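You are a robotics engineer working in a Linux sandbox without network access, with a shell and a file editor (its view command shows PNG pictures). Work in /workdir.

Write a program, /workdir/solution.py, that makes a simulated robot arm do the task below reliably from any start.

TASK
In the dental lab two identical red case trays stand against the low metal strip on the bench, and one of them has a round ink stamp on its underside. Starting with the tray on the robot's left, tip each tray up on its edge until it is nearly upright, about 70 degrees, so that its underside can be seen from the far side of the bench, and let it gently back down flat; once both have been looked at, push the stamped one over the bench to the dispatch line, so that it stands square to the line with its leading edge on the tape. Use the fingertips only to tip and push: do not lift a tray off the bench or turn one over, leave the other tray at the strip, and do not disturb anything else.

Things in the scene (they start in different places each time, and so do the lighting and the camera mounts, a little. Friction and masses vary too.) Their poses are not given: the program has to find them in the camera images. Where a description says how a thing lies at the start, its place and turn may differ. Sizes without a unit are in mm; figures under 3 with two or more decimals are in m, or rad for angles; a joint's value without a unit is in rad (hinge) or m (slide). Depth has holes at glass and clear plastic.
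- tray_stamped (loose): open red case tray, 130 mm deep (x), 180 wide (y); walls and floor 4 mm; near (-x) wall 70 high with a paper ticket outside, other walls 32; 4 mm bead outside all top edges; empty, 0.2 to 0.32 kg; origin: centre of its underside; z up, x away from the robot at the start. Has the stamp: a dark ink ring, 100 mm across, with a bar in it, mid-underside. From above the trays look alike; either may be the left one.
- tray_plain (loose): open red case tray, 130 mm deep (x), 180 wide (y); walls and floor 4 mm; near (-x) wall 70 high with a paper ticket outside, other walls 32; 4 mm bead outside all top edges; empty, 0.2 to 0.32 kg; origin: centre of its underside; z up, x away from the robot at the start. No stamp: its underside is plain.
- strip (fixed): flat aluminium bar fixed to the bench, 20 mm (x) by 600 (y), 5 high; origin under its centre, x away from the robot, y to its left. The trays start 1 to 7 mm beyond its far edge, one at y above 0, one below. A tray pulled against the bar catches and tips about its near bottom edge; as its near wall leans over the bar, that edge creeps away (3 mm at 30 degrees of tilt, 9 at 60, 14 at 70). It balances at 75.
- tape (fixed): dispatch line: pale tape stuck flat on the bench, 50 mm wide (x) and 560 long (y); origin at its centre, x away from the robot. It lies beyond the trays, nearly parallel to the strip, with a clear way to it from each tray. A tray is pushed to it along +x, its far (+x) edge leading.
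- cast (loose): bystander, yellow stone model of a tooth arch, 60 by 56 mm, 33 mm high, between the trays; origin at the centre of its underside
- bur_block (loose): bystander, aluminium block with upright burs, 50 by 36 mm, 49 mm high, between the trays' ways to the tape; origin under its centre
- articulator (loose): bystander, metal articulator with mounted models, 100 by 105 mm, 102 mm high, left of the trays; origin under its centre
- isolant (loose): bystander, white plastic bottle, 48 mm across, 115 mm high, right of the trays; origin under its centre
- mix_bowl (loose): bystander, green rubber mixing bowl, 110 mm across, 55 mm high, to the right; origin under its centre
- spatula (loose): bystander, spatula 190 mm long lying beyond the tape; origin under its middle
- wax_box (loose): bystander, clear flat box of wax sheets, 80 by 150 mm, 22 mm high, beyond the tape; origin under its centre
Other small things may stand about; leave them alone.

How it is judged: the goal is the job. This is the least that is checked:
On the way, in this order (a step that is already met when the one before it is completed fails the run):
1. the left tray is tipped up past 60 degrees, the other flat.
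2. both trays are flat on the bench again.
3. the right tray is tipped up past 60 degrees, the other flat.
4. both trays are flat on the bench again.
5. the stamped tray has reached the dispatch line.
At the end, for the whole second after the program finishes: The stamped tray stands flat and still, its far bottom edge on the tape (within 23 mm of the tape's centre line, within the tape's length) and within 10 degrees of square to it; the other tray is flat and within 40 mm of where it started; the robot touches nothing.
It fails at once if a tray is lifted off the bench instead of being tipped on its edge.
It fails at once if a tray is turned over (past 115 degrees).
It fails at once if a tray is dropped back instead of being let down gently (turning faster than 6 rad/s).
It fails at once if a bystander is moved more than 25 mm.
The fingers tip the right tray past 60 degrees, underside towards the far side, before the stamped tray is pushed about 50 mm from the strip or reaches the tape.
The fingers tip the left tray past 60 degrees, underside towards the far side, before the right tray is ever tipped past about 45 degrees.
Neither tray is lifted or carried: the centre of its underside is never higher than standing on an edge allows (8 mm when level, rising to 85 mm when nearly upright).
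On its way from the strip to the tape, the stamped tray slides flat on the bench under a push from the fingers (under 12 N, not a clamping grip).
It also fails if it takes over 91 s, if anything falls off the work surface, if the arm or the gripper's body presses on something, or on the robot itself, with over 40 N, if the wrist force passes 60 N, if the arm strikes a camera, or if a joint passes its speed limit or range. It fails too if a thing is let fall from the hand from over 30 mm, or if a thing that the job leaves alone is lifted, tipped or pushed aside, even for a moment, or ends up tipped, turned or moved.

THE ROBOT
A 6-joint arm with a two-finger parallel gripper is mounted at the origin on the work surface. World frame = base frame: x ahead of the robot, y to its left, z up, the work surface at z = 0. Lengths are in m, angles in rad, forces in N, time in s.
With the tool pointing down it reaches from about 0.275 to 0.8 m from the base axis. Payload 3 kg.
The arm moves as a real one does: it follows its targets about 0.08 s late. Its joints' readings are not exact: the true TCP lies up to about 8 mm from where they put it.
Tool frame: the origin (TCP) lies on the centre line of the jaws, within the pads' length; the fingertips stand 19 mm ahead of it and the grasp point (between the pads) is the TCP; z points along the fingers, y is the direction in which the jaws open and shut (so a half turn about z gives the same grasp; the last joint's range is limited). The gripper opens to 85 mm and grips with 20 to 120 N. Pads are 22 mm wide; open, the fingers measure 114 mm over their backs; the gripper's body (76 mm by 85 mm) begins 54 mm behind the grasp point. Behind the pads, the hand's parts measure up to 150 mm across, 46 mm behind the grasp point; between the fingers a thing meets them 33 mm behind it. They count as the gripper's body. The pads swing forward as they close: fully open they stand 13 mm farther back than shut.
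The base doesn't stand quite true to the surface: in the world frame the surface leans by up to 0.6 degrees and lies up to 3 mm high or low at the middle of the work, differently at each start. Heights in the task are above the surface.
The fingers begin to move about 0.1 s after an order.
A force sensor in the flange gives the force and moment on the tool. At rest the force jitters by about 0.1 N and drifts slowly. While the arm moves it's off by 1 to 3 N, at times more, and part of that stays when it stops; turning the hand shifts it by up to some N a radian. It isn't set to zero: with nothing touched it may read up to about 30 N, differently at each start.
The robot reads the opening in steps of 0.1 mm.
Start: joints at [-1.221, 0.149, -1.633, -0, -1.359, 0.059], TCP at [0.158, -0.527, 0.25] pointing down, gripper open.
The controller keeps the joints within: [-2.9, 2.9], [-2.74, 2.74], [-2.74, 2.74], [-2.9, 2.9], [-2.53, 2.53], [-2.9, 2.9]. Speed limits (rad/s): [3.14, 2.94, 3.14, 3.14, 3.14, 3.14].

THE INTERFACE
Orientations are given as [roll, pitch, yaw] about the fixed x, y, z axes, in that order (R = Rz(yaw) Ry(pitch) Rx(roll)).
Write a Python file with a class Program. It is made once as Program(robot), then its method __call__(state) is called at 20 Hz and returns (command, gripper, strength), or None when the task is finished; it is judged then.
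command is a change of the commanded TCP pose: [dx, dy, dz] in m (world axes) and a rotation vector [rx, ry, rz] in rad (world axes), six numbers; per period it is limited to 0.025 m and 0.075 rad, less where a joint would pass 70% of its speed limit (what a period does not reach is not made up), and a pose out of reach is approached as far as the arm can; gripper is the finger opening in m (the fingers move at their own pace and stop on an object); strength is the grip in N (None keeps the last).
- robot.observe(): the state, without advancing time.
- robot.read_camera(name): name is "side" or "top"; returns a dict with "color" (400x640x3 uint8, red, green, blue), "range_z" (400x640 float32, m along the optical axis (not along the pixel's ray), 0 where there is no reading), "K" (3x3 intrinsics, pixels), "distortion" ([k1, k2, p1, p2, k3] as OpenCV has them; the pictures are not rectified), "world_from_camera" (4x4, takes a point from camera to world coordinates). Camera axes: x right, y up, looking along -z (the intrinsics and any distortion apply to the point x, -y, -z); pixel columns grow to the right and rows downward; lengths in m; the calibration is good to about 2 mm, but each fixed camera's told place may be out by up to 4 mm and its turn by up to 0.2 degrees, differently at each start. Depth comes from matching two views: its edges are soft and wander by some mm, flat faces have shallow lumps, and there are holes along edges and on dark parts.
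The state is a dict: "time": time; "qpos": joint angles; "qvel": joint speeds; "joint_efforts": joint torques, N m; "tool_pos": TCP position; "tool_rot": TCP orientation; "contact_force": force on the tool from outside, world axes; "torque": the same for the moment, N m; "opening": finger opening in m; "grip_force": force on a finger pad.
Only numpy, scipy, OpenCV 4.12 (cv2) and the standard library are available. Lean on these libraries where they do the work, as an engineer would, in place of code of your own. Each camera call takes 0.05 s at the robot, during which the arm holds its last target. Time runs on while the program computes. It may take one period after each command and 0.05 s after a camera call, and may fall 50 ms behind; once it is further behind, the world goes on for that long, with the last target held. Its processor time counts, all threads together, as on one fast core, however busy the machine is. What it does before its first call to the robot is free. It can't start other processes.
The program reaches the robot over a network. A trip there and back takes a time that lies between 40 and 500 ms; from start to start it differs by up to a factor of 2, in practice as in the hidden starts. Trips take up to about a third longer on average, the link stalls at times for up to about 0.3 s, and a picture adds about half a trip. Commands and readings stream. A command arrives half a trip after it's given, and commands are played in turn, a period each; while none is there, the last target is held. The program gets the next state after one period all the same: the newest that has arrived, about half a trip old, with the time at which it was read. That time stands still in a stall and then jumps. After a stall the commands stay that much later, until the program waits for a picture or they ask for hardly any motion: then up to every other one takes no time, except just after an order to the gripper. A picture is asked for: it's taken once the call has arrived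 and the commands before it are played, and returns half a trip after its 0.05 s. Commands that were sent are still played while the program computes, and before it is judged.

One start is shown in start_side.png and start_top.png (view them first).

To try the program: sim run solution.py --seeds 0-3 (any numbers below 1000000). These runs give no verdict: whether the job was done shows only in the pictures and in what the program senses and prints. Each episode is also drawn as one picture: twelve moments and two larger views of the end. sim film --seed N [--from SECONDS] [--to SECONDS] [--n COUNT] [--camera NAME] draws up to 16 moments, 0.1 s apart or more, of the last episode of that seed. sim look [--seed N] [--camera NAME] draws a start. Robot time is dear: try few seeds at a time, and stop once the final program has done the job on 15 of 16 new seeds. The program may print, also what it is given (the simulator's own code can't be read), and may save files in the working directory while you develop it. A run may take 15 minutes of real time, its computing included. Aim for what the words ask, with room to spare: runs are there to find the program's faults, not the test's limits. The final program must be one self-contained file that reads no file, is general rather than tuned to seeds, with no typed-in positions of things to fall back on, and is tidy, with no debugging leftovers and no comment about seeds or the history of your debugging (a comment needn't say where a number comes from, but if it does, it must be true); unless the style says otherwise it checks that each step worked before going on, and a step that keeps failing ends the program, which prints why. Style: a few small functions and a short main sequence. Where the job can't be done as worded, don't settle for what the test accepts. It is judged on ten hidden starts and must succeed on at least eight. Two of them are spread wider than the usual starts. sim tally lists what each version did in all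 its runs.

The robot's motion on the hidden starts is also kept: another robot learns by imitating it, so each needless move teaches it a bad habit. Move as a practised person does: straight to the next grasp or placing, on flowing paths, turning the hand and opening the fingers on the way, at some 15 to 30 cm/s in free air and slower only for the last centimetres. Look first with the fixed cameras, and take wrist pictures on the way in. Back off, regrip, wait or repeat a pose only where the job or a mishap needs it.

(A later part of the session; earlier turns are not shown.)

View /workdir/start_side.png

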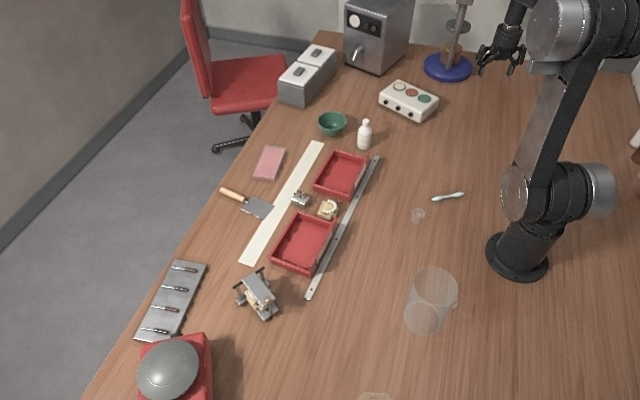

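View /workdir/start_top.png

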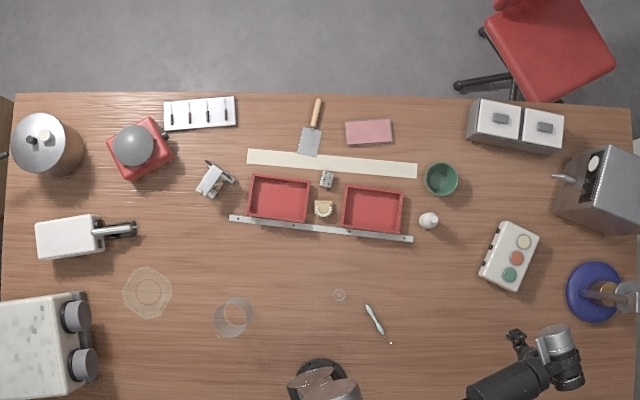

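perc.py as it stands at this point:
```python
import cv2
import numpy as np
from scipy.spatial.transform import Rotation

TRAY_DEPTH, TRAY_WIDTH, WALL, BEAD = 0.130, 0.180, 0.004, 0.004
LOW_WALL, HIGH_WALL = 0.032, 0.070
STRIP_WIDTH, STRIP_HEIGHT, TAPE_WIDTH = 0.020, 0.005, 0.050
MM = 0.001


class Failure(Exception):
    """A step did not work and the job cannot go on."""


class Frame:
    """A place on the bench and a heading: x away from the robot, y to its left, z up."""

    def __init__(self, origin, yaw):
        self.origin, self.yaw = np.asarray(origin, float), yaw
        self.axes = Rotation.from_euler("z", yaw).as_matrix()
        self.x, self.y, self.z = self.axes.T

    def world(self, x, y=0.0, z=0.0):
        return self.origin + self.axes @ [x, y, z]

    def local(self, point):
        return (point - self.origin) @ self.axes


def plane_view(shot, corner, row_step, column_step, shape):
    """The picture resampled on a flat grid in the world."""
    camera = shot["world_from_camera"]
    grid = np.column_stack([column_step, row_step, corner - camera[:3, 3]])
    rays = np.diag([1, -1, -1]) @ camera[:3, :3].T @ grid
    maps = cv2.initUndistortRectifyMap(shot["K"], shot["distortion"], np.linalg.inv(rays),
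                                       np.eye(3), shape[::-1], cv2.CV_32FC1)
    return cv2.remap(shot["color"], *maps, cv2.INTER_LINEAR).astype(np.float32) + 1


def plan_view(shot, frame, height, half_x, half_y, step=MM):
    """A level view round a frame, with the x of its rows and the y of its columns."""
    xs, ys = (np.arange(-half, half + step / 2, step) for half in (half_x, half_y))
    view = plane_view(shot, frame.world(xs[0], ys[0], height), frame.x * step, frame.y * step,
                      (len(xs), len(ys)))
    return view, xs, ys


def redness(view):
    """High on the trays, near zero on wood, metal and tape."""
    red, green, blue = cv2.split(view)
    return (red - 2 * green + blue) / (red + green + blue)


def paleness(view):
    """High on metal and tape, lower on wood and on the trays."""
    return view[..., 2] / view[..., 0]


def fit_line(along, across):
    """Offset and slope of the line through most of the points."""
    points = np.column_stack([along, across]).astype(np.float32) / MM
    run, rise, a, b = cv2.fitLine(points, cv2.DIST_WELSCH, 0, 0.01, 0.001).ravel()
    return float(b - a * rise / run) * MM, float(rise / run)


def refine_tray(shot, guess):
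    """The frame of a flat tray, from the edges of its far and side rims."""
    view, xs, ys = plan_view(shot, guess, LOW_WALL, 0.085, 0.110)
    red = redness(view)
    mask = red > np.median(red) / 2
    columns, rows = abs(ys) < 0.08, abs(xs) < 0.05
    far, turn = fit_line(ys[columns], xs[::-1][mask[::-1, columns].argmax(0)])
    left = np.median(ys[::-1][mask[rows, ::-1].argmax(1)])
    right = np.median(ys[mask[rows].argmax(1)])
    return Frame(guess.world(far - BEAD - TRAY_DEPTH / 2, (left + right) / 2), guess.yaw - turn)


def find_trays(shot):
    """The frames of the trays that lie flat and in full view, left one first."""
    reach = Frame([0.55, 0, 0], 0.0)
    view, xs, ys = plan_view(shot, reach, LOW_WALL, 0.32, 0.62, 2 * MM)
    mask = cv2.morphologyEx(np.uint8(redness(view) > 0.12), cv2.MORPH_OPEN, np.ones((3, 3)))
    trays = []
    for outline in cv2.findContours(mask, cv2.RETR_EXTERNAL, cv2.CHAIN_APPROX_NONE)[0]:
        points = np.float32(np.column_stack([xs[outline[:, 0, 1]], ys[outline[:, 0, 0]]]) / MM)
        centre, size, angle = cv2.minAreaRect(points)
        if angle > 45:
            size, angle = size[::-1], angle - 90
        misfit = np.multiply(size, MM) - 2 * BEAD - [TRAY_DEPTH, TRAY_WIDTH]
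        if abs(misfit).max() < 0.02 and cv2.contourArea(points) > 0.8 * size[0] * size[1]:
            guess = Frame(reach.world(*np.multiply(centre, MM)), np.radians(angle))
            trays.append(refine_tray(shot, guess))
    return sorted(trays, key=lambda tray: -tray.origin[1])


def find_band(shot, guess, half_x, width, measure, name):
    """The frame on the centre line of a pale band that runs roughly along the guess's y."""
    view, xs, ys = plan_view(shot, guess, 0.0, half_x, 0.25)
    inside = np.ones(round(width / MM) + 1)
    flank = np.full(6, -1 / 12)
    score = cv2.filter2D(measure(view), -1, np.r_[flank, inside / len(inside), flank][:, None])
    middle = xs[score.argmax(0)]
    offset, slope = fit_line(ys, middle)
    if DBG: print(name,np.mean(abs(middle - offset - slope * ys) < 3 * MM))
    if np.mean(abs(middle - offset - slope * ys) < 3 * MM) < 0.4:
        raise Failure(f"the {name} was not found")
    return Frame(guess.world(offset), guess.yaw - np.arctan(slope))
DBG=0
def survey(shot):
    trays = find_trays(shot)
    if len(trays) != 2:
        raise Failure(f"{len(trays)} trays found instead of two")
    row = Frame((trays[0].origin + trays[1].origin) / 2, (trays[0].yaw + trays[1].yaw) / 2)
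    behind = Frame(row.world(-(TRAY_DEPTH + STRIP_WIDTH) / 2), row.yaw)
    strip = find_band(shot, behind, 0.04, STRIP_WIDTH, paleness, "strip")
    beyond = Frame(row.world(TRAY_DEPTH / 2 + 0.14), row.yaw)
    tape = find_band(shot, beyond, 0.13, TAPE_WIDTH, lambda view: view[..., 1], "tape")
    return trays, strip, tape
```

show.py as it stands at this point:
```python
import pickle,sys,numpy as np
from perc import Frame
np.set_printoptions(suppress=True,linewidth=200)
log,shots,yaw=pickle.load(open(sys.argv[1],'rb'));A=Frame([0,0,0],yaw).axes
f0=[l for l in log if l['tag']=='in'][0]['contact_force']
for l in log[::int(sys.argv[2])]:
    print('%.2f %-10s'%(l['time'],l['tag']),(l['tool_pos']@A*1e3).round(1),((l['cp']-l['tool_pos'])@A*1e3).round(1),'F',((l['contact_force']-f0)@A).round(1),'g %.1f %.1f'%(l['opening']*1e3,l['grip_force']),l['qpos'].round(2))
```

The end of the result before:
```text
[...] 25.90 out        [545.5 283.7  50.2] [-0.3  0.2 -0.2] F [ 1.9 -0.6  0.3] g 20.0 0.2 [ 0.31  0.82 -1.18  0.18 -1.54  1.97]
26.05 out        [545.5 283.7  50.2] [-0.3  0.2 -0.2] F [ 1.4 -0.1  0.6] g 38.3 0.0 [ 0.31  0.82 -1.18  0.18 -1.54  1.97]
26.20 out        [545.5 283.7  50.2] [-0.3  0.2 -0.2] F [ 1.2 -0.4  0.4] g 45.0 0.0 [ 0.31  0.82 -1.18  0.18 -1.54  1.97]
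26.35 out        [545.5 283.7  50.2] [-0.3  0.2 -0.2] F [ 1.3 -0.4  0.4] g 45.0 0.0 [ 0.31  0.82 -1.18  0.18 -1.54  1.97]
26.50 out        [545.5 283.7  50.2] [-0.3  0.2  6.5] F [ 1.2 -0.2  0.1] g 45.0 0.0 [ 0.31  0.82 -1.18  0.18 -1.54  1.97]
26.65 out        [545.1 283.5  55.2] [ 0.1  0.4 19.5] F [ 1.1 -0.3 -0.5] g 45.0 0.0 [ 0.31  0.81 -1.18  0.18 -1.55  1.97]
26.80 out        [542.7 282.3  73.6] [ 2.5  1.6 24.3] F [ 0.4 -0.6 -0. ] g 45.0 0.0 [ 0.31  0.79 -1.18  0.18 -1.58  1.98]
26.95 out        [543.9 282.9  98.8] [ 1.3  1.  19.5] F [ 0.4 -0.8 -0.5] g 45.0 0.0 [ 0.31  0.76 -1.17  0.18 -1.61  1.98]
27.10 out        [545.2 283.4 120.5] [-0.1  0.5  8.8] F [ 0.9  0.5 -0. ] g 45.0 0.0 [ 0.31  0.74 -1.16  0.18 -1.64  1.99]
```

```bash
cd /workdir; cp data/ex.pkl data/ex1.pkl; cat > shots.py <<'E'
import pickle,sys,numpy as np,cv2
log,shots,yaw=pickle.load(open(sys.argv[1],'rb'))
c=np.array([float(sys.argv[2]),float(sys.argv[3]),.06])
cols=[]
for k,d in shots.items():
    col=[]
    for n in('top','side'):
        s=d[n];T=s['world_from_camera'];p=(c-T[:3,3])@T[:3,:3]*[1,-1,-1];u=s['K']@(p/p[2])
        im=cv2.getRectSubPix(s['color'][...,::-1].copy(),(101,101),(round(u[0]),round(u[1])))
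        im=cv2.resize(im,None,fx=4,fy=4,interpolation=cv2.INTER_CUBIC);cv2.putText(im,str(k),(5,25),0,.8,(0,255,0),2);col.append(im)
    cols.append(np.vstack(col))
cv2.imwrite('v.png',np.hstack(cols))
E
python3 shots.py data/ex.pkl .45 .22
```

View /workdir/v.png

View /workdir/pics/film_7_2.png

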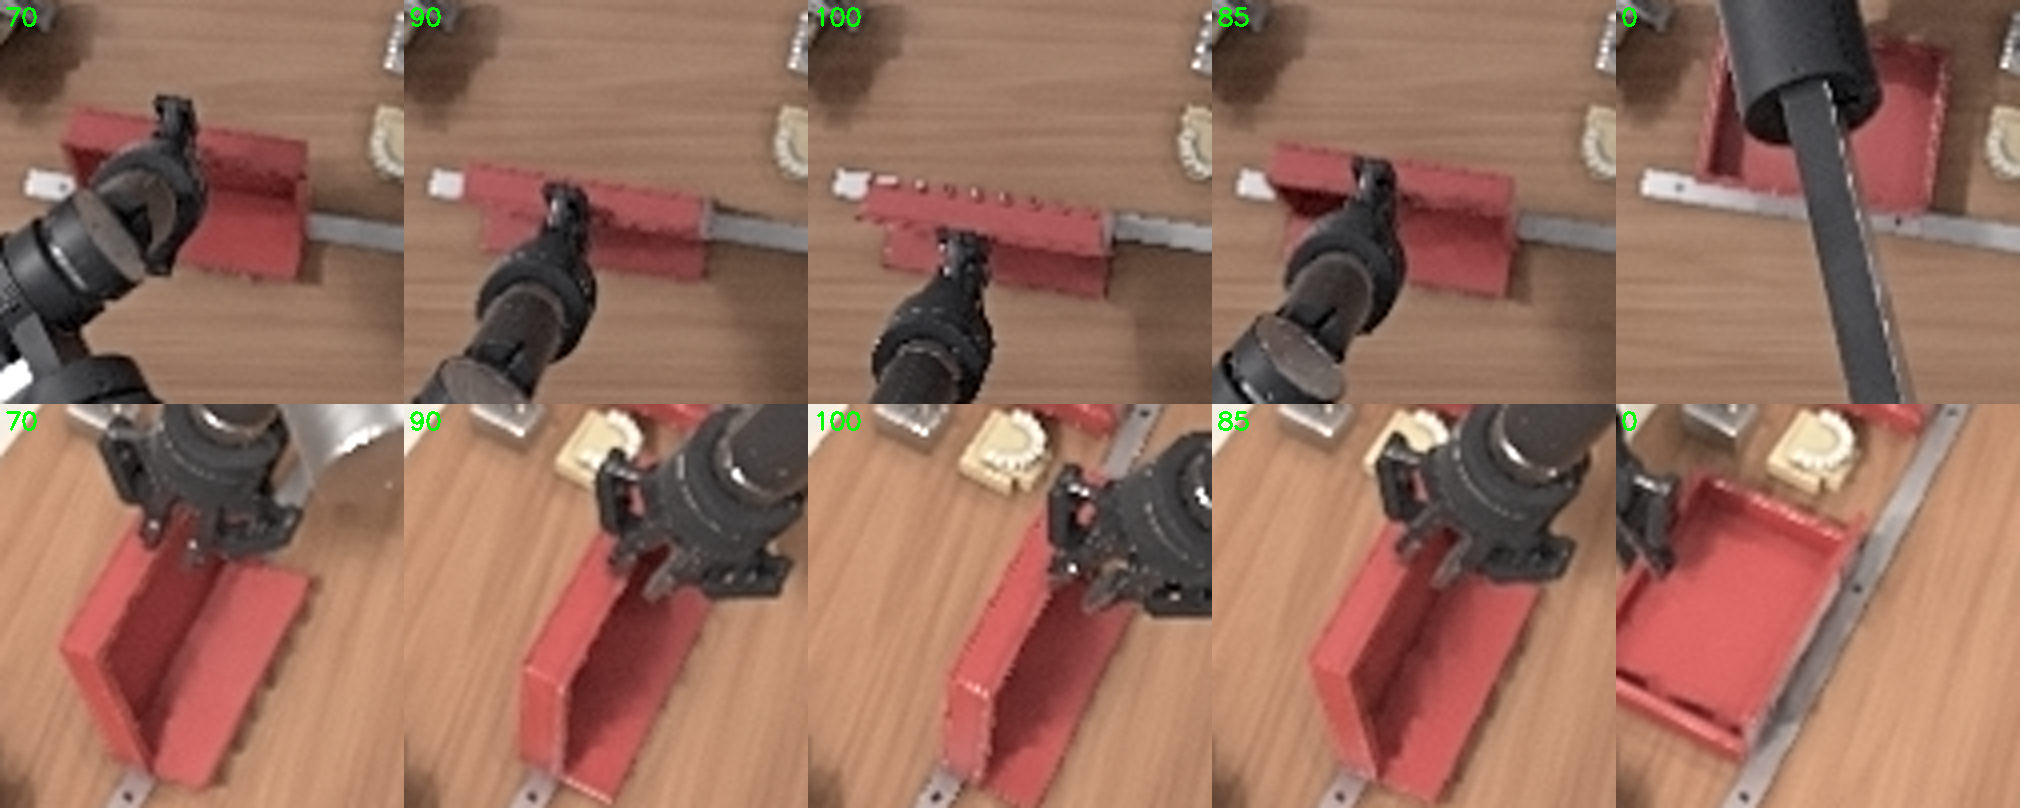

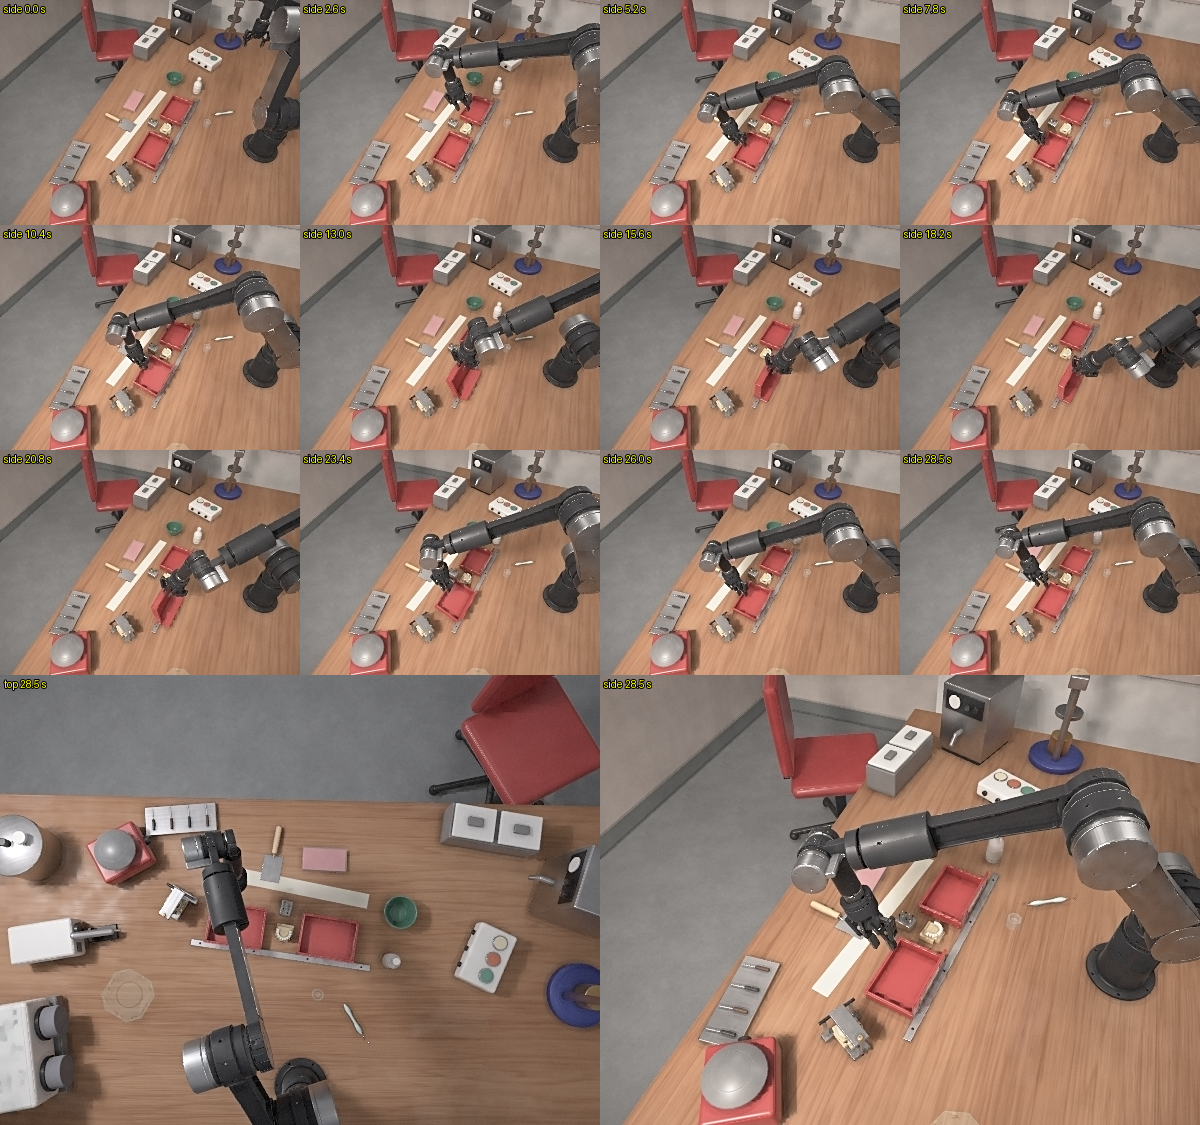

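```bash
cd /workdir; cat > mot.py <<'E'


# ---------------------------------------------------------------- moving
PERIOD = 0.05
SPEED, TURN_SPEED = 0.28, 1.3
OPENING, GRIP = 0.055, 20
TIP_AHEAD, PAD_WIDTH = 0.015, 0.022
HOOK_HEIGHT, HOOK_LOAD, PRELOAD, SAG = 0.020, 3.0, 0.0012, 0.005
CLEAR_HEIGHT = 0.085
SHOW_TILT, STAND_TILT = np.radians([70, 91])


class Arm:
    def __init__(self, state):
        self.state, self.fresh = state, True
        self.pose = np.r_[state["tool_pos"], 0.0, 0.0, state["tool_rot"][2]]
        self.opening = OPENING

    def step(self, pose):
        turn = orientation(pose) * orientation(self.pose).inv()
        command = np.r_[pose[:3] - self.pose[:3], turn.as_rotvec()]
        self.pose = pose
        return command, self.opening, GRIP

    def move(self, *poses, speed=SPEED, blend=0.4):
        poses = np.array([self.pose, *poses])
        legs = np.diff(poses, axis=0)
        times = np.r_[0, np.cumsum(np.maximum(np.linalg.norm(legs[:, :3], axis=1) / speed,
                                              np.linalg.norm(legs[:, 3:], axis=1) / TURN_SPEED))]
        ticks = np.arange(-blend / 2, times[-1] + blend / 2 + PERIOD, PERIOD)
        path = np.column_stack([np.interp(ticks, times, values) for values in poses.T])
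        for pose in uniform_filter1d(path, round(blend / PERIOD) | 1, axis=0, mode="nearest")[1:]:
            yield self.step(pose)

    def feel(self, direction, distance, load, what, speed=0.015):
        start, deadline = self.pose[:3], self.state["time"] + distance / speed + 3
        while self.state["grip_force"] < load:
            if (self.pose[:3] - start) @ direction > distance or self.state["time"] > deadline:
                raise Failure(f"the fingertip did not meet {what}")
            lead = (self.pose[:3] - self.state["tool_pos"]) @ direction
            yield self.step(shifted(self.pose, direction * np.clip(0.0045 - lead, 0, speed * PERIOD)))
        lead = (self.pose[:3] - self.state["tool_pos"]) @ direction
        return shifted(self.pose, -lead * direction)

    def wait_for(self, condition, complaint):
        deadline = self.state["time"] + 2
        while not condition(self.state):
            if self.state["time"] > deadline:
                raise Failure(complaint)
            yield self.step(self.pose)


def orientation(pose):
    heading, lean, turn = pose[3:]
    return Rotation.from_euler("ZYZ", [heading, -lean, turn]) * Rotation.from_euler("x", np.pi)


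def shifted(pose, offset):
    return np.r_[pose[:3] + offset, pose[3:]]


def fingertip(pose):
    return pose[:3] + orientation(pose).apply([0, OPENING / 2, TIP_AHEAD])


def hook_pose(point, heading, tilt=0.0):
    pose = np.r_[0, 0, 0, heading, np.radians(-25) + 0.4 * tilt, np.pi / 2]
    return shifted(pose, point - fingertip(pose))


def radial(hinge, tilt):
    return np.cos(tilt) * hinge.x + np.sin(tilt) * hinge.z


def on_wall(hinge, tilt, out=0.0, height=HOOK_HEIGHT):
    point = (hinge.origin + (TRAY_DEPTH + out) * radial(hinge, tilt)
             + (height - STRIP_HEIGHT) * radial(hinge, tilt + np.pi / 2))
    return hook_pose(point, hinge.yaw, tilt)


def eased(start, end, duration):
    phases = np.linspace(0, np.pi, round(duration / PERIOD) + 1)[1:]
    return start + (end - start) * (1 - np.cos(phases)) / 2


def hook(arm, tray, *way):
    beyond = TRAY_DEPTH / 2 + 0.018
    above, low = (hook_pose(tray.world(beyond, 0, z), tray.yaw) for z in (CLEAR_HEIGHT, 0.019))
    yield from arm.move(*way, above, shifted(low, 0.02 * tray.z), low,
                        speed=np.r_[[SPEED] * (len(way) + 2), 0.1])
    touch = yield from arm.feel(-tray.z, 0.035, 0.3, "the bench")
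    bench = fingertip(touch)[2]
    yield from arm.move(shifted(touch, HOOK_HEIGHT * tray.z - 0.008 * tray.x), speed=0.1, blend=0.2)
    touch = yield from arm.feel(-tray.x, 0.045, 2.0, "the tray", 0.02)
    hinge = fingertip(touch) - TRAY_DEPTH * tray.x
    print('bench',bench,'wall',tray.local(fingertip(touch)))
    return Frame([*hinge[:2], bench + STRIP_HEIGHT], tray.yaw)


def swing(arm, hinge, start, end, sag):
    out = -PRELOAD
    for tilt in eased(start, end, 1.0 + 1.5 * abs(end - start)):
        if arm.fresh:
            out += 0.04 * MM * min(arm.state["grip_force"] - HOOK_LOAD, 10)
        arm.tag='%.0f/%.1f'%(np.degrees(tilt),out*1e3)
        yield arm.step(shifted(on_wall(hinge, tilt, out), -sag * np.sin(tilt) * hinge.z))
    arm.tag=''
    return sag - (out + PRELOAD)


def look_under(robot, arm, hinge):
    over, past, astride = (on_wall(hinge, STAND_TILT, out, height) for out, height in
                           ((0.008, HOOK_HEIGHT), (0.006, -0.013), (-0.018, -0.016)))
    yield from arm.move(over, past, astride, speed=0.1, blend=0.2)
    robot.read_camera('top')
    arm.opening = 0.0
    yield from arm.wait_for(lambda state: state["grip_force"] > GRIP / 2, "the fingers did not shut")
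    edge = hinge.world(STRIP_HEIGHT - HIGH_WALL+0.003, 0, -STRIP_HEIGHT)
    def leaning(angle):
        pose = astride + [0, 0, 0, 0, angle, 0]
        pose[:3] = edge + Rotation.from_rotvec(-angle * hinge.y).apply(astride[:3] - edge)
        return shifted(pose, 0.002 * hinge.z)
    for a in (4,6.5,9):
        yield from arm.move(leaning(np.radians(a)), speed=0.04, blend=0.3)
        for i in range(3): yield arm.step(arm.pose)
        robot.read_camera('top')
    yield from arm.move(leaning(0), speed=0.04, blend=0.3)
    arm.opening = OPENING
    yield from arm.wait_for(lambda state: state["opening"] > OPENING - 0.01, "the fingers did not open")
    robot.read_camera('top')
    yield from arm.move(past, over, on_wall(hinge, STAND_TILT, 0.003), speed=0.1, blend=0.2)
    touch = yield from arm.feel(-hinge.z, 0.015, 1.0, "the standing tray", 0.01)
    print('rehook', touch[2]-on_wall(hinge, STAND_TILT)[2])


def job(robot, arm):
    trays, strip, tape = survey(robot.read_camera("top"))
    left, right = (Frame(tray.origin, strip.yaw) for tray in trays)
    high = 0.4 * arm.pose + 0.6 * hook_pose(left.world(0.08, 0, 0.2), left.yaw)
    hinge = yield from hook(arm, left, high)
    sag = yield from swing(arm, hinge, 0, STAND_TILT, SAG)
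    print('sag',sag)
    yield from look_under(robot, arm, Frame(hinge.world(0, 0, -sag), hinge.yaw))
    yield from swing(arm, hinge, STAND_TILT, 0, sag)
    yield from arm.move(on_wall(hinge,0,.015),on_wall(hinge,0,.025,.08))
    robot.read_camera('top')


class Program:
    def __init__(self, robot):
        self.robot, self.arm, self.steps = robot, None, None

    def __call__(self, state):
        if self.arm is None:
            self.arm = Arm(state)
            self.steps = job(self.robot, self.arm)
        self.arm.fresh = state["time"] > self.arm.state["time"]
        self.arm.state = state
        try:
            return next(self.steps, None)
        except Failure as failure:
            print(f"Stopped: {failure}.")
            return None
E
cat > wrap.py <<'E'

import pickle
_P=Program
class _R:
    def __init__(s,r): s.r=r;s.shots={}
    def read_camera(s,n):
        c=s.r.read_camera(n);d={n:c}
        if BOTH:
            o='side' if n=='top' else 'top';d[o]=s.r.read_camera(o)
        s.shots['%.1f'%s.r.observe()['time']]=d;return c
    def observe(s): return s.r.observe()
class Program(_P):
    def __init__(s,r): s.rr=_R(r);_P.__init__(s,s.rr);s.log=[]
    def __call__(s,st):
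        c=_P.__call__(s,st);g=s.steps;names=[]
        while g is not None and g.gi_frame: names.append(g.gi_code.co_name);fl=g.gi_frame.f_locals;g=g.gi_yieldfrom
        tag='.'.join(names[1:])
        if names and names[-1]=='swing': tag+=' %.0f/%.1f'%(np.degrees(fl['tilt']),fl['out']*1e3)
        s.log.append(dict(st,tag=tag,cp=s.arm.pose[:3].copy()))
        if c is None:
            t=list(s.rr.shots.values())[0]['top'];name='/workdir/data/r_%.4f.pkl'%t['world_from_camera'][0,3];print(name)
            pickle.dump((s.log,s.rr.shots,survey(t)[1].yaw),open(name,'wb'))
        return c
E
sed -i 's/^from scipy.spatial/from scipy.ndimage import uniform_filter1d\nfrom scipy.spatial/' perc.py
sed -i "s/^f0=.*/f0=[l for l in log if 'feel' in l['tag']][0]['contact_force']/; s/%-10s/%-20s/; s/^for l in log\[::int(sys.argv\[2\])\]:/for l in [l for l in log if float(sys.argv[3])<l['time']<float(sys.argv[4])][::int(sys.argv[2])]:/; s/,l\['qpos'\].round(2))/)/" show.py
(cat perc.py mot.py; echo BOTH=1; cat wrap.py) > run.py; sim run run.py --seeds 2; python3 show.py data/r_0.4386.pkl 2 3.5 40; python3 shots.py data/r_0.4386.pkl .45 .22
```

View /workdir/v.png

```text
seed 2: ran (23.1 s, 0.06 s of it while the program computed)
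  peaks (forces smoothed over 0.04 s; joint_speed as a share of its limit): {'wrist_N': 20.85, 'joint_speed': 0.23}
  printed:
    bench 0.009525200003227395 wall [5.72998506e-02 1.51135725e-16 2.95252000e-02]
    sag 0.004343918260886094
    rehook -0.00022432150813886387
    /workdir/data/r_0.4386.pkl
seed 2 drawn, picture: /workdir/pics/film_8_2.png
1 run
3.51 hook.move            [532.1 228.8 135. ] [ 14.7  38.7 -30.8] F [1.8 0.8 0.6] g 55.0 0.0
3.61 hook.move            [541.4 250.2 123.1] [  9.9  27.8 -35.3] F [0.8 0.1 0.3] g 55.0 0.0
3.71 hook.move            [547.8 266.  107.5] [  5.8  17.3 -36.1] F [1.2 0.1 0.1] g 55.0 0.0
3.81 hook.move            [550.1 275.5  91.2] [  3.7   8.4 -33.8] F [0.2 1.5 0.6] g 55.0 0.0
3.91 hook.move            [552.3 280.7  74.5] [  1.5   3.2 -25.3] F [0.9 1.4 0.8] g 55.0 0.0
4.01 hook.move            [553.1 282.4  59.8] [  0.6   1.5 -14.2] F [ 2.   0.8 -0.9] g 55.0 0.0
4.11 hook.move            [553.4 283.   51. ] [ 0.4  0.9 -6.8] F [ 1.   0.2 -0.1] g 55.0 0.0
4.21 hook.feel            [553.3 283.3  46.9] [ 0.5  0.6 -3.6] F [0.4 0.6 0.3] g 55.0 0.0
4.31 hook.feel            [553.3 283.5  45.3] [ 0.5  0.4 -3.5] F [1.3 0.2 0.1] g 55.0 0.0
4.41 hook.feel            [553.3 283.6  44.2] [ 0.5  0.3 -3.9] F [1.5 0.3 0.6] g 55.0 0.0
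4.51 hook.feel            [553.4 283.7  42.5] [ 0.4  0.2 -3.7] F [0.7 0.7 0.4] g 55.0 0.0
4.61 hook.feel            [553.3 283.8  40.7] [ 0.4  0.1 -3.4] F [ 1.2 -0.   0.5] g 55.0 0.0
4.71 hook.feel            [553.4 283.8  39. ] [ 0.4  0.1 -3.2] F [ 1.2 -0.2  0.5] g 55.0 0.0
4.81 hook.feel            [553.5 283.9  37.5] [ 0.3  0.  -3.2] F [ 1.5  0.7 -0.5] g 55.0 0.0
4.91 hook.feel            [553.5 283.9  36.1] [ 0.2 -0.  -3.3] F [ 1.2  0.1 -0.2] g 55.0 0.0
5.01 hook.move            [553.6 284.   34.7] [-0.2 -0.1 -1.8] F [ 1.1 -0.1  5.6] g 55.0 3.1
5.11 hook.move            [553.8 284.1  34.5] [-2.1 -0.2  3.2] F [-2.9 -2.8 13.6] g 55.0 7.0
5.21 hook.move            [553.9 284.   34.4] [-5.  -0.1 11.6] F [-3.3 -2.9 15. ] g 55.0 7.4
5.31 hook.move            [554.2 284.2  35.7] [-7.5 -0.3 16.6] F [ 0.9  0.8 -1.2] g 55.0 0.0
5.41 hook.move            [552.8 283.8  42.1] [-7.   0.1 12.7] F [ 0.6  1.1 -0.9] g 55.0 0.0
5.51 hook.feel            [549.2 283.4  51. ] [-4.4  0.5  3.7] F [-0.3 -0.1 -0.4] g 55.0 0.0
5.61 hook.feel            [547.9 283.8  55.4] [-4.5  0.1 -0.6] F [ 1.1  0.3 -0.4] g 55.0 0.0
5.71 hook.feel            [545.9 283.7  55.3] [-4.1  0.2 -0.6] F [ 2.  -0.2 -0.1] g 55.0 0.0
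5.81 hook.feel            [543.1 283.2  54.9] [-3.3  0.7 -0.2] F [ 1.2  0.2 -0.5] g 55.0 0.0
5.91 hook.feel            [540.8 283.   55.2] [-3.1  0.9 -0.5] F [ 1.5  0.1 -0.1] g 55.0 0.0
6.01 hook.feel            [538.4 283.3  55.6] [-2.7  0.6 -0.8] F [ 1.1  0.3 -0.3] g 55.0 0.0
6.11 hook.feel            [537.  283.5  55.5] [-3.3  0.4 -0.7] F [ 1.4  0.4 -0.5] g 55.0 0.0
6.21 hook.feel            [535.3 283.4  55.5] [-3.5  0.5 -0.7] F [ 1.4  0.2 -0.5] g 55.0 0.0
6.31 hook.feel            [533.4 283.4  55.4] [-3.7  0.5 -0.7] F [ 1.8 -0.1 -0.8] g 55.0 0.0
6.41 hook.feel            [531.5 283.8  55.4] [-3.8  0.1 -0.6] F [ 2.3 -0.1 -0.6] g 55.0 0.4
6.51 hook.feel            [529.7 283.7  55.4] [-4.   0.2 -0.7] F [ 1.8 -0.1 -0.3] g 55.0 0.4
6.61 swing 0/-1.2         [528.1 283.5  55.4] [-1.2  0.4 -0.5] F [ 7.6 -1.1 -0.3] g 55.0 2.9
6.71 swing 0/-1.1         [527.7 283.5  55.6] [-0.9  0.4  0. ] F [13.  -1.6  0.2] g 55.0 4.9
6.81 swing 1/-1.0         [527.7 283.5  55.8] [-1.2  0.4  1.4] F [11.  -2.1  0.6] g 55.0 4.0
6.91 swing 2/-1.0         [527.8 283.6  56.2] [-1.8  0.3  3.4] F [ 7.5 -2.1 -0.5] g 55.0 2.8
7.01 swing 4/-1.0         [527.4 283.7  57.8] [-2.3  0.2  4.7] F [ 7.5 -2.6 -0.2] g 55.0 2.7
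7.11 swing 6/-1.0         [526.6 284.4  60.1] [-2.7 -0.5  6.2] F [ 8.5 -3.1  0.1] g 55.0 3.2
7.21 swing 8/-1.0         [525.6 285.1  63.3] [-3.2 -1.2  7.4] F [ 8.  -2.8  0.2] g 55.0 3.1
7.31 swing 10/-1.0        [524.2 285.1  67.1] [-3.8 -1.2  8.6] F [ 7.8 -2.4  0.2] g 55.0 2.9
7.41 swing 13/-1.0        [522.5 285.2  71.4] [-4.7 -1.3  9.6] F [ 7.1 -2.4  0.2] g 55.0 2.7
7.51 swing 16/-1.1        [520.3 285.2  76.4] [-5.6 -1.3 10.5] F [ 7.2 -2.  -0.5] g 55.0 2.4
7.61 swing 20/-1.1        [517.7 285.3  81.8] [-6.7 -1.4 11.2] F [ 6.9 -1.8  1.1] g 55.0 2.2
7.71 swing 23/-1.2        [514.4 285.3  87.6] [-7.8 -1.4 11.7] F [ 5.9 -1.6 -0.3] g 55.0 2.1
7.81 swing 27/-1.3        [510.5 285.4  93.7] [-9.1 -1.5 11.8] F [ 4.9 -1.7  0.5] g 55.0 1.9
7.91 swing 31/-1.4        [505.9 285.4 100. ] [-10.3  -1.5  11.8] F [ 4.9 -1.7  0.8] g 55.0 1.8
8.01 swing 35/-1.5        [500.7 285.4 106.3] [-11.6  -1.5  11.5] F [ 5.5 -0.8  1.7] g 55.0 1.7
8.11 swing 39/-1.6        [494.8 285.5 112.5] [-12.8  -1.6  10.9] F [ 6.  -0.7  2.4] g 55.0 1.7
8.21 swing 43/-1.7        [488.1 285.5 118.5] [-13.8  -1.6  10.1] F [ 4.4 -0.4  1.2] g 55.0 1.7
8.31 swing 48/-1.8        [481.  285.5 124.2] [-14.7  -1.6   9.2] F [4.6 0.3 1. ] g 55.0 2.0
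8.41 swing 52/-1.8        [473.3 285.5 129.6] [-15.5  -1.6   8. ] F [ 5.5 -0.2  2.5] g 55.0 2.4
8.51 swing 56/-1.8        [465.3 285.5 134.4] [-16.1  -1.6   6.8] F [ 4.7 -0.6  2.9] g 55.0 2.8
8.61 swing 60/-1.8        [457.  285.5 138.8] [-16.4  -1.6   5.4] F [ 5.2 -0.8  3.6] g 55.0 3.1
8.71 swing 64/-1.8        [448.5 285.5 142.5] [-16.5  -1.6   4. ] F [ 5.  -0.8  3.9] g 55.0 3.4
8.81 swing 68/-1.7        [439.8 285.5 145.5] [-16.3  -1.6   2.7] F [ 5.  -1.4  6.3] g 55.0 3.8
8.91 swing 71/-1.7        [431.2 285.5 148. ] [-15.8  -1.6   1.5] F [ 3.9 -0.9  6.7] g 55.0 4.0
9.01 swing 75/-1.6        [422.8 285.5 149.7] [-15.   -1.6   0.4] F [ 2.7 -0.8  7.6] g 55.0 4.3
9.11 swing 78/-1.5        [414.6 285.5 151. ] [-14.1  -1.6  -0.6] F [ 2.9 -0.9  7.8] g 55.0 4.5
9.21 swing 81/-1.3        [406.8 285.5 151.7] [-12.9  -1.6  -1.3] F [ 3.1 -0.7  7.3] g 55.0 4.6
9.31 swing 83/-1.2        [399.6 285.4 152. ] [-11.5  -1.5  -1.9] F [ 2.3 -0.5  8.5] g 55.0 4.6
9.41 swing 85/-1.1        [392.9 285.5 152. ] [-10.   -1.6  -2.3] F [ 1.4 -0.2  8.8] g 55.0 4.6
9.51 swing 87/-0.9        [386.9 285.4 151.7] [-8.4 -1.5 -2.4] F [ 0.9 -1.3  8. ] g 55.0 4.6
9.61 swing 89/-0.8        [381.7 285.4 151.2] [-6.7 -1.5 -2.5] F [ 0.9 -0.3  8.2] g 55.0 4.4
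9.71 swing 90/-0.7        [377.3 285.4 150.7] [-5.  -1.5 -2.3] F [ 1.1 -0.5  7.7] g 55.0 4.2
9.81 swing 91/-0.6        [373.7 285.4 150.2] [-3.2 -1.5 -2.1] F [-0.   0.1  6.7] g 55.0 4.0
9.91 swing 91/-0.6        [370.9 285.4 149.7] [-1.3 -1.5 -1.7] F [ 0.1 -0.4  6.3] g 55.0 3.8
10.01 look_under.move      [369.1 285.4 149.4] [ 0.3 -1.5 -0.4] F [-0.2  0.3  6.5] g 55.0 3.6
10.11 look_under.move      [368.2 285.4 149.2] [ 2.5 -1.5  3.4] F [0.1 0.3 5.2] g 55.0 3.3
10.21 look_under.move      [368.1 285.5 149.7] [ 7.9 -1.6  6.4] F [ 0.8 -0.  -1.3] g 55.0 0.0
10.31 look_under.move      [367.9 284.7 150.3] [17.2 -0.8  6.2] F [ 1.1 -0.4 -2.1] g 55.0 0.0
10.41 look_under.move      [372.3 285.4 155.9] [22.3 -1.5 -0.3] F [-0.6 -0.2 -0.9] g 55.0 0.0
10.51 look_under.move      [383.5 286.2 159.8] [17.6 -2.3 -8.6] F [ 0.3  0.6 -0.1] g 55.0 0.0
10.61 look_under.move      [393.6 284.1 157.4] [ 10.6  -0.2 -14.3] F [ 0.7 -0.3 -1. ] g 55.0 0.0
10.71 look_under.move      [401.  283.5 151.5] [  4.2   0.4 -15.9] F [ 1.6  1.1 -0.5] g 55.0 0.0
10.81 look_under.move      [404.9 284.1 143.8] [  0.8  -0.2 -11.8] F [ 0.6  0.  -0.8] g 55.0 0.0
10.91 look_under.wait_for  [407.4 285.9 138.4] [-1.6 -2.  -6.6] F [ 1.  -0.2 -0.4] g 55.0 0.0
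11.30 look_under.wait_for  [406.  283.9 132.3] [-0.2  0.  -0.5] F [ 0.6  0.5 -0.2] g 55.0 0.0
11.40 look_under.wait_for  [405.8 283.7 132.1] [-0.   0.2 -0.3] F [ 0.8  0.3 -0.5] g 51.4 0.0
11.50 look_under.wait_for  [405.7 283.6 132. ] [ 0.1  0.3 -0.2] F [ 0.4 -0.2 -0.4] g 36.8 0.0
11.60 look_under.move      [406.1 283.7 132.1] [-1.1  0.1  0.1] F [-0.4  0.2  2.2] g 30.6 19.5
11.70 look_under.move      [406.1 283.7 132.1] [-2.8  0.2  1.2] F [-0.6  1.5  5.4] g 30.6 19.6
11.80 look_under.move      [407.2 282.9 132. ] [-6.4  1.   2.7] F [-1.7  4.  11.6] g 30.6 18.7
11.90 look_under.move      [406.2 281.  132.1] [-7.7  2.9  4. ] F [0.4 2.6 6. ] g 30.6 19.2
12.00 look_under.move      [403.3 279.9 132.7] [-6.2  4.   4.2] F [2.3 1.  1.3] g 30.6 19.6
12.10 look_under.move      [399.7 279.9 134. ] [-2.9  4.   3.1] F [ 0.6  0.3 -4. ] g 30.6 20.0
12.20 look_under           [397.4 281.1 135.6] [-0.6  2.8  1.4] F [ 0.7 -0.3 -3.6] g 30.6 20.0
12.30 look_under.move      [397.  282.6 136.9] [-0.4  1.3  0.3] F [ 1.   0.3 -3.3] g 30.6 20.0
12.69 look_under.move      [396.5 283.2 136.9] [-1.3  0.7  0.7] F [ 1.  -0.5 -3.6] g 30.6 20.0
12.79 look_under.move      [396.8 283.8 137.8] [-3.2  0.1  0.3] F [ 0.8  0.1 -3.7] g 30.6 20.0
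12.89 look_under.move      [396.1 284.2 138.7] [-4.1 -0.3 -0.2] F [ 0.5  0.7 -3.7] g 30.6 20.0
12.99 look_under.move      [393.7 283.8 138.9] [-2.6  0.1 -0.1] F [ 0.9  0.  -3.5] g 30.6 20.0
13.09 look_under           [391.9 283.7 139.3] [-0.7  0.2 -0.5] F [ 0.8  0.3 -3.7] g 30.6 20.0
13.19 look_under.move      [391.  283.8 139.7] [-0.1  0.1 -0.8] F [ 0.5 -0.3 -3.8] g 30.6 20.0
13.58 look_under.move      [390.9 283.9 139.7] [-1.4 -0.  -0.5] F [ 0.5 -0.2 -3.6] g 30.6 20.0
13.68 look_under.move      [391.1 283.9 139.7] [-3.3  0.  -0.1] F [ 1.1  0.2 -3.8] g 30.6 20.0
13.78 look_under.move      [390.2 283.5 139.2] [-4.1  0.4  0.8] F [ 1.4  0.1 -4. ] g 30.6 20.0
13.88 look_under.move      [387.9 283.1 139.5] [-2.6  0.8  0.8] F [ 0.8  0.4 -3.8] g 30.6 20.0
13.98 look_under           [386.2 283.4 140.3] [-0.8  0.5 -0.1] F [ 0.7  0.6 -4.1] g 30.6 19.9
14.08 look_under.move      [385.2 283.7 140.9] [ 0.4  0.2 -0.7] F [ 0.6  0.3 -4. ] g 30.6 19.9
14.47 look_under.move      [385.1 283.8 141. ] [ 1.8  0.1 -1.3] F [ 1.1  0.3 -4. ] g 30.6 19.9
14.57 look_under.move      [385.1 283.8 141. ] [ 4.3  0.1 -2. ] F [ 0.8  0.5 -3.7] g 30.6 20.0
14.68 look_under.move      [385.6 285.3 140.7] [ 7.4 -1.4 -2.9] F [ 0.4  0.4 -3.9] g 30.6 20.0
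14.78 look_under.move      [388.3 286.1 140.3] [ 8.5 -2.2 -3.7] F [-0.5  0.6 -3.2] g 30.6 20.0
14.88 look_under.move      [392.3 286.  139.3] [ 8.2 -2.1 -3.9] F [ 0.3  0.1 -3.6] g 30.6 20.0
14.97 look_under.move      [396.3 285.9 138. ] [ 7.  -2.  -3.5] F [-0.5 -0.2 -3.2] g 30.6 20.0
15.07 look_under.move      [400.2 285.8 136.8] [ 4.9 -1.9 -2.8] F [ 0.2  0.3 -3.3] g 30.6 20.1
15.18 look_under.move      [403.1 285.6 135.7] [ 2.7 -1.7 -1.9] F [-0.3  0.6 -3.5] g 30.6 20.1
15.28 look_under.wait_for  [404.8 284.9 134.8] [ 0.9 -1.  -1. ] F [ 0.2  0.2 -3.7] g 30.6 20.1
15.38 look_under.wait_for  [405.7 284.2 134.3] [ 0.1 -0.3 -0.5] F [ 0.4  0.9 -3.3] g 30.6 20.1
15.47 look_under.wait_for  [405.8 284.  134.3] [-0.  -0.1 -0.5] F [ 0.2  0.5 -0.1] g 41.5 0.0
15.87 look_under.move      [405.8 283.8 134.4] [-0.4  0.1  2.3] F [-0.1  1.2 -0.5] g 55.0 0.0
15.97 look_under.move      [405.7 283.7 134.5] [-1.5  0.2  9.2] F [ 0.6  0.5 -0.6] g 55.0 0.0
16.07 look_under.move      [404.9 282.7 135.2] [-4.   1.2 16.4] F [ 0.3  0.7 -1.4] g 55.0 0.0
16.17 look_under.move      [403.7 281.5 140.7] [-9.5  2.3 15. ] F [ 0.5  0.3 -2. ] g 55.0 0.0
16.27 look_under.move      [402.2 280.9 150.5] [-17.6   3.    6. ] F [ 1.4 -0.5 -1.7] g 55.0 0.0
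16.37 look_under.move      [398.2 284.  159.7] [-22.6  -0.1  -3.8] F [1.8 0.1 0.3] g 55.0 0.0
16.47 look_under.move      [387.  284.8 160.4] [-16.5  -0.9  -6.2] F [ 1.3 -1.  -0.8] g 55.0 0.0
16.57 look_under.move      [375.4 284.5 157.6] [-6.  -0.6 -5.4] F [ 0.4 -0.2 -0.6] g 55.0 0.0
16.67 look_under.feel      [369.1 284.1 155.1] [ 0.3 -0.2 -3.4] F [ 0.6  0.3 -1.7] g 55.0 0.0
16.77 look_under.feel      [367.9 283.2 153.7] [ 1.6  0.7 -3. ] F [ 0.7 -0.2 -1.1] g 55.0 0.0
16.87 look_under.feel      [368.8 283.9 153.9] [ 0.6 -0.  -4.2] F [ 0.5 -0.6 -0.7] g 55.0 0.0
16.97 look_under.feel      [369.5 284.5 153.8] [-0.1 -0.6 -4.5] F [ 0.9 -0.3 -0.7] g 55.0 0.0
17.07 look_under.feel      [369.4 284.3 152.6] [ 0.  -0.4 -4.3] F [ 0.6  0.5 -1.2] g 55.0 0.0
17.17 look_under.feel      [369.3 284.2 151.1] [ 0.1 -0.3 -3.8] F [-0.1  0.  -0.7] g 55.0 0.0
17.27 look_under.feel      [369.3 284.1 149.6] [ 0.1 -0.2 -3.2] F [ 0.7  0.2 -0.9] g 55.0 0.0
17.37 swing 91/-1.1        [369.7 284.2 148.8] [ 0.2 -0.3 -0.6] F [-0.8 -1.4 10.6] g 55.0 5.6
17.47 swing 90/-0.8        [370.1 284.2 148.7] [ 1.2 -0.3  0.1] F [-1.2 -2.9 12.8] g 55.0 6.9
17.57 swing 89/-0.5        [370.1 284.2 148.6] [ 3.4 -0.3  0.9] F [-1.  -2.7 13.7] g 55.0 7.3
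17.67 swing 88/0.1         [370.9 284.2 148.6] [ 5.7 -0.3  2. ] F [-1.6 -5.  16.2] g 55.0 8.7
17.77 swing 86/0.4         [373.  284.2 149.1] [ 7.7 -0.3  2.5] F [-1.3 -4.1 12.7] g 55.0 7.1
17.87 swing 84/0.7         [375.7 284.2 149.7] [ 9.8 -0.3  2.7] F [-0.7 -3.1  9.8] g 55.0 5.4
17.97 swing 82/0.8         [379.6 284.2 150.4] [11.6 -0.3  2.6] F [-0.1 -2.7  7.9] g 55.0 4.3
18.07 swing 79/0.8         [384.3 284.2 151. ] [13.3 -0.3  2.3] F [ 0.2 -2.2  7.1] g 55.0 3.6
18.17 swing 76/0.9         [389.9 284.2 151.4] [14.7 -0.3  1.8] F [ 1.1 -2.1  5.7] g 55.0 3.2
18.27 swing 73/0.9         [396.3 284.2 151.7] [15.9 -0.3  1.1] F [ 0.7 -1.5  4.8] g 55.0 2.8
18.37 swing 69/0.8         [403.4 284.2 151.6] [17.  -0.3  0.3] F [ 0.8 -1.8  4.9] g 55.0 2.5
18.47 swing 66/0.8         [411.  284.2 151.1] [17.8 -0.3 -0.8] F [ 1.4 -0.9  4.3] g 55.0 2.3
18.57 swing 62/0.7         [419.2 284.2 150.1] [18.3 -0.3 -1.9] F [ 1.4 -0.4  2.6] g 55.0 2.1
18.67 swing 58/0.6         [427.6 284.2 148.5] [18.6 -0.3 -3.1] F [ 2.5 -1.9  2.9] g 55.0 1.9
18.77 swing 54/0.5         [436.3 284.3 146.3] [18.7 -0.4 -4.4] F [ 2.5 -0.3  2.6] g 55.0 1.7
18.87 swing 50/0.4         [445.1 284.3 143.4] [18.4 -0.4 -5.6] F [ 2.7 -0.6  1.8] g 55.0 1.6
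18.97 swing 46/0.3         [453.8 284.4 139.8] [18.  -0.5 -6.8] F [2.2 0.4 1.2] g 55.0 1.5
19.07 swing 41/0.2         [462.3 284.5 135.6] [17.3 -0.6 -7.8] F [ 1.7 -0.4  1.2] g 55.0 1.4
19.17 swing 37/0.0         [470.6 284.6 130.8] [16.3 -0.7 -8.8] F [2.2 0.4 1.9] g 55.0 1.5
19.27 swing 33/-0.1        [478.4 284.6 125.4] [15.2 -0.7 -9.5] F [ 2.9 -0.6  1.7] g 55.0 1.6
19.37 swing 29/-0.2        [485.7 284.6 119.6] [ 13.9  -0.7 -10.1] F [3.3 0.3 1.2] g 55.0 1.6
19.47 swing 25/-0.3        [492.3 284.6 113.4] [ 12.6  -0.7 -10.3] F [3.9 0.6 1.6] g 55.0 1.7
19.57 swing 22/-0.4        [498.4 284.6 107. ] [ 11.2  -0.7 -10.3] F [3.8 0.5 0.9] g 55.0 1.8
19.67 swing 18/-0.5        [503.7 284.7 100.4] [  9.8  -0.8 -10.1] F [4.7 0.  0.8] g 55.0 1.9
19.77 swing 15/-0.6        [508.3 284.7  93.9] [ 8.5 -0.8 -9.6] F [5.  0.9 1.2] g 55.0 2.1
19.87 swing 12/-0.6        [512.3 284.7  87.5] [ 7.3 -0.8 -9. ] F [4.6 1.1 0.5] g 55.0 2.2
19.97 swing 9/-0.7         [515.7 284.7  81.4] [ 6.1 -0.8 -8.1] F [ 5.7  1.1 -0.3] g 55.0 2.6
20.07 swing 7/-0.7         [518.4 284.7  76. ] [ 5.1 -0.8 -7.5] F [5.5 0.7 1. ] g 55.0 2.5
20.17 swing 5/-0.7         [520.8 284.7  70.7] [ 4.  -0.8 -6.3] F [5.9 1.2 0.5] g 55.0 2.8
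20.27 swing 3/-0.7         [522.6 284.7  65.9] [ 3.2 -0.8 -4.9] F [6.7 2.  0.1] g 55.0 2.9
20.37 swing 2/-0.7         [524.1 284.7  61.8] [ 2.5 -0.8 -3.5] F [ 7.   1.4 -0.1] g 55.0 3.0
20.47 swing 1/-0.7         [525.1 284.7  58.4] [ 1.9 -0.8 -2. ] F [7.9 2.1 0.6] g 55.0 3.1
20.57 swing 0/-0.7         [525.9 284.7  55.6] [ 1.4 -0.8 -0.5] F [ 8.3  1.8 -0.4] g 55.0 3.3
20.67 swing 0/-0.7         [526.5 284.8  53.6] [ 1.  -0.9  1.1] F [8.9 2.2 0.4] g 55.0 3.4
20.77 move                 [526.7 284.7  52.5] [ 4.2 -0.8  3.6] F [8.  1.4 2. ] g 55.0 2.7
20.87 move                 [526.8 284.6  52.3] [ 8.9 -0.7 11.1] F [4.5 0.6 0.7] g 55.0 1.5
20.97 move                 [528.1 284.4  54.2] [13.2 -0.5 21.8] F [ 1.2 -0.1 -1.2] g 55.0 0.2
21.07 move                 [533.4 284.3  62.4] [13.5 -0.4 26.9] F [ 0.3  0.9 -0.9] g 55.0 0.0
21.17 move                 [540.4 284.   75.4] [10.7 -0.1 27.3] F [ 0.3  0.3 -0.4] g 55.0 0.0
21.27 move                 [546.7 283.7  88.8] [ 5.9  0.2 23. ] F [ 0.5  0.8 -0.9] g 55.0 0.0
21.37 move                 [550.7 283.4 100.3] [ 2.3  0.5 14.5] F [ 0.9  0.5 -0.7] g 55.0 0.0
```

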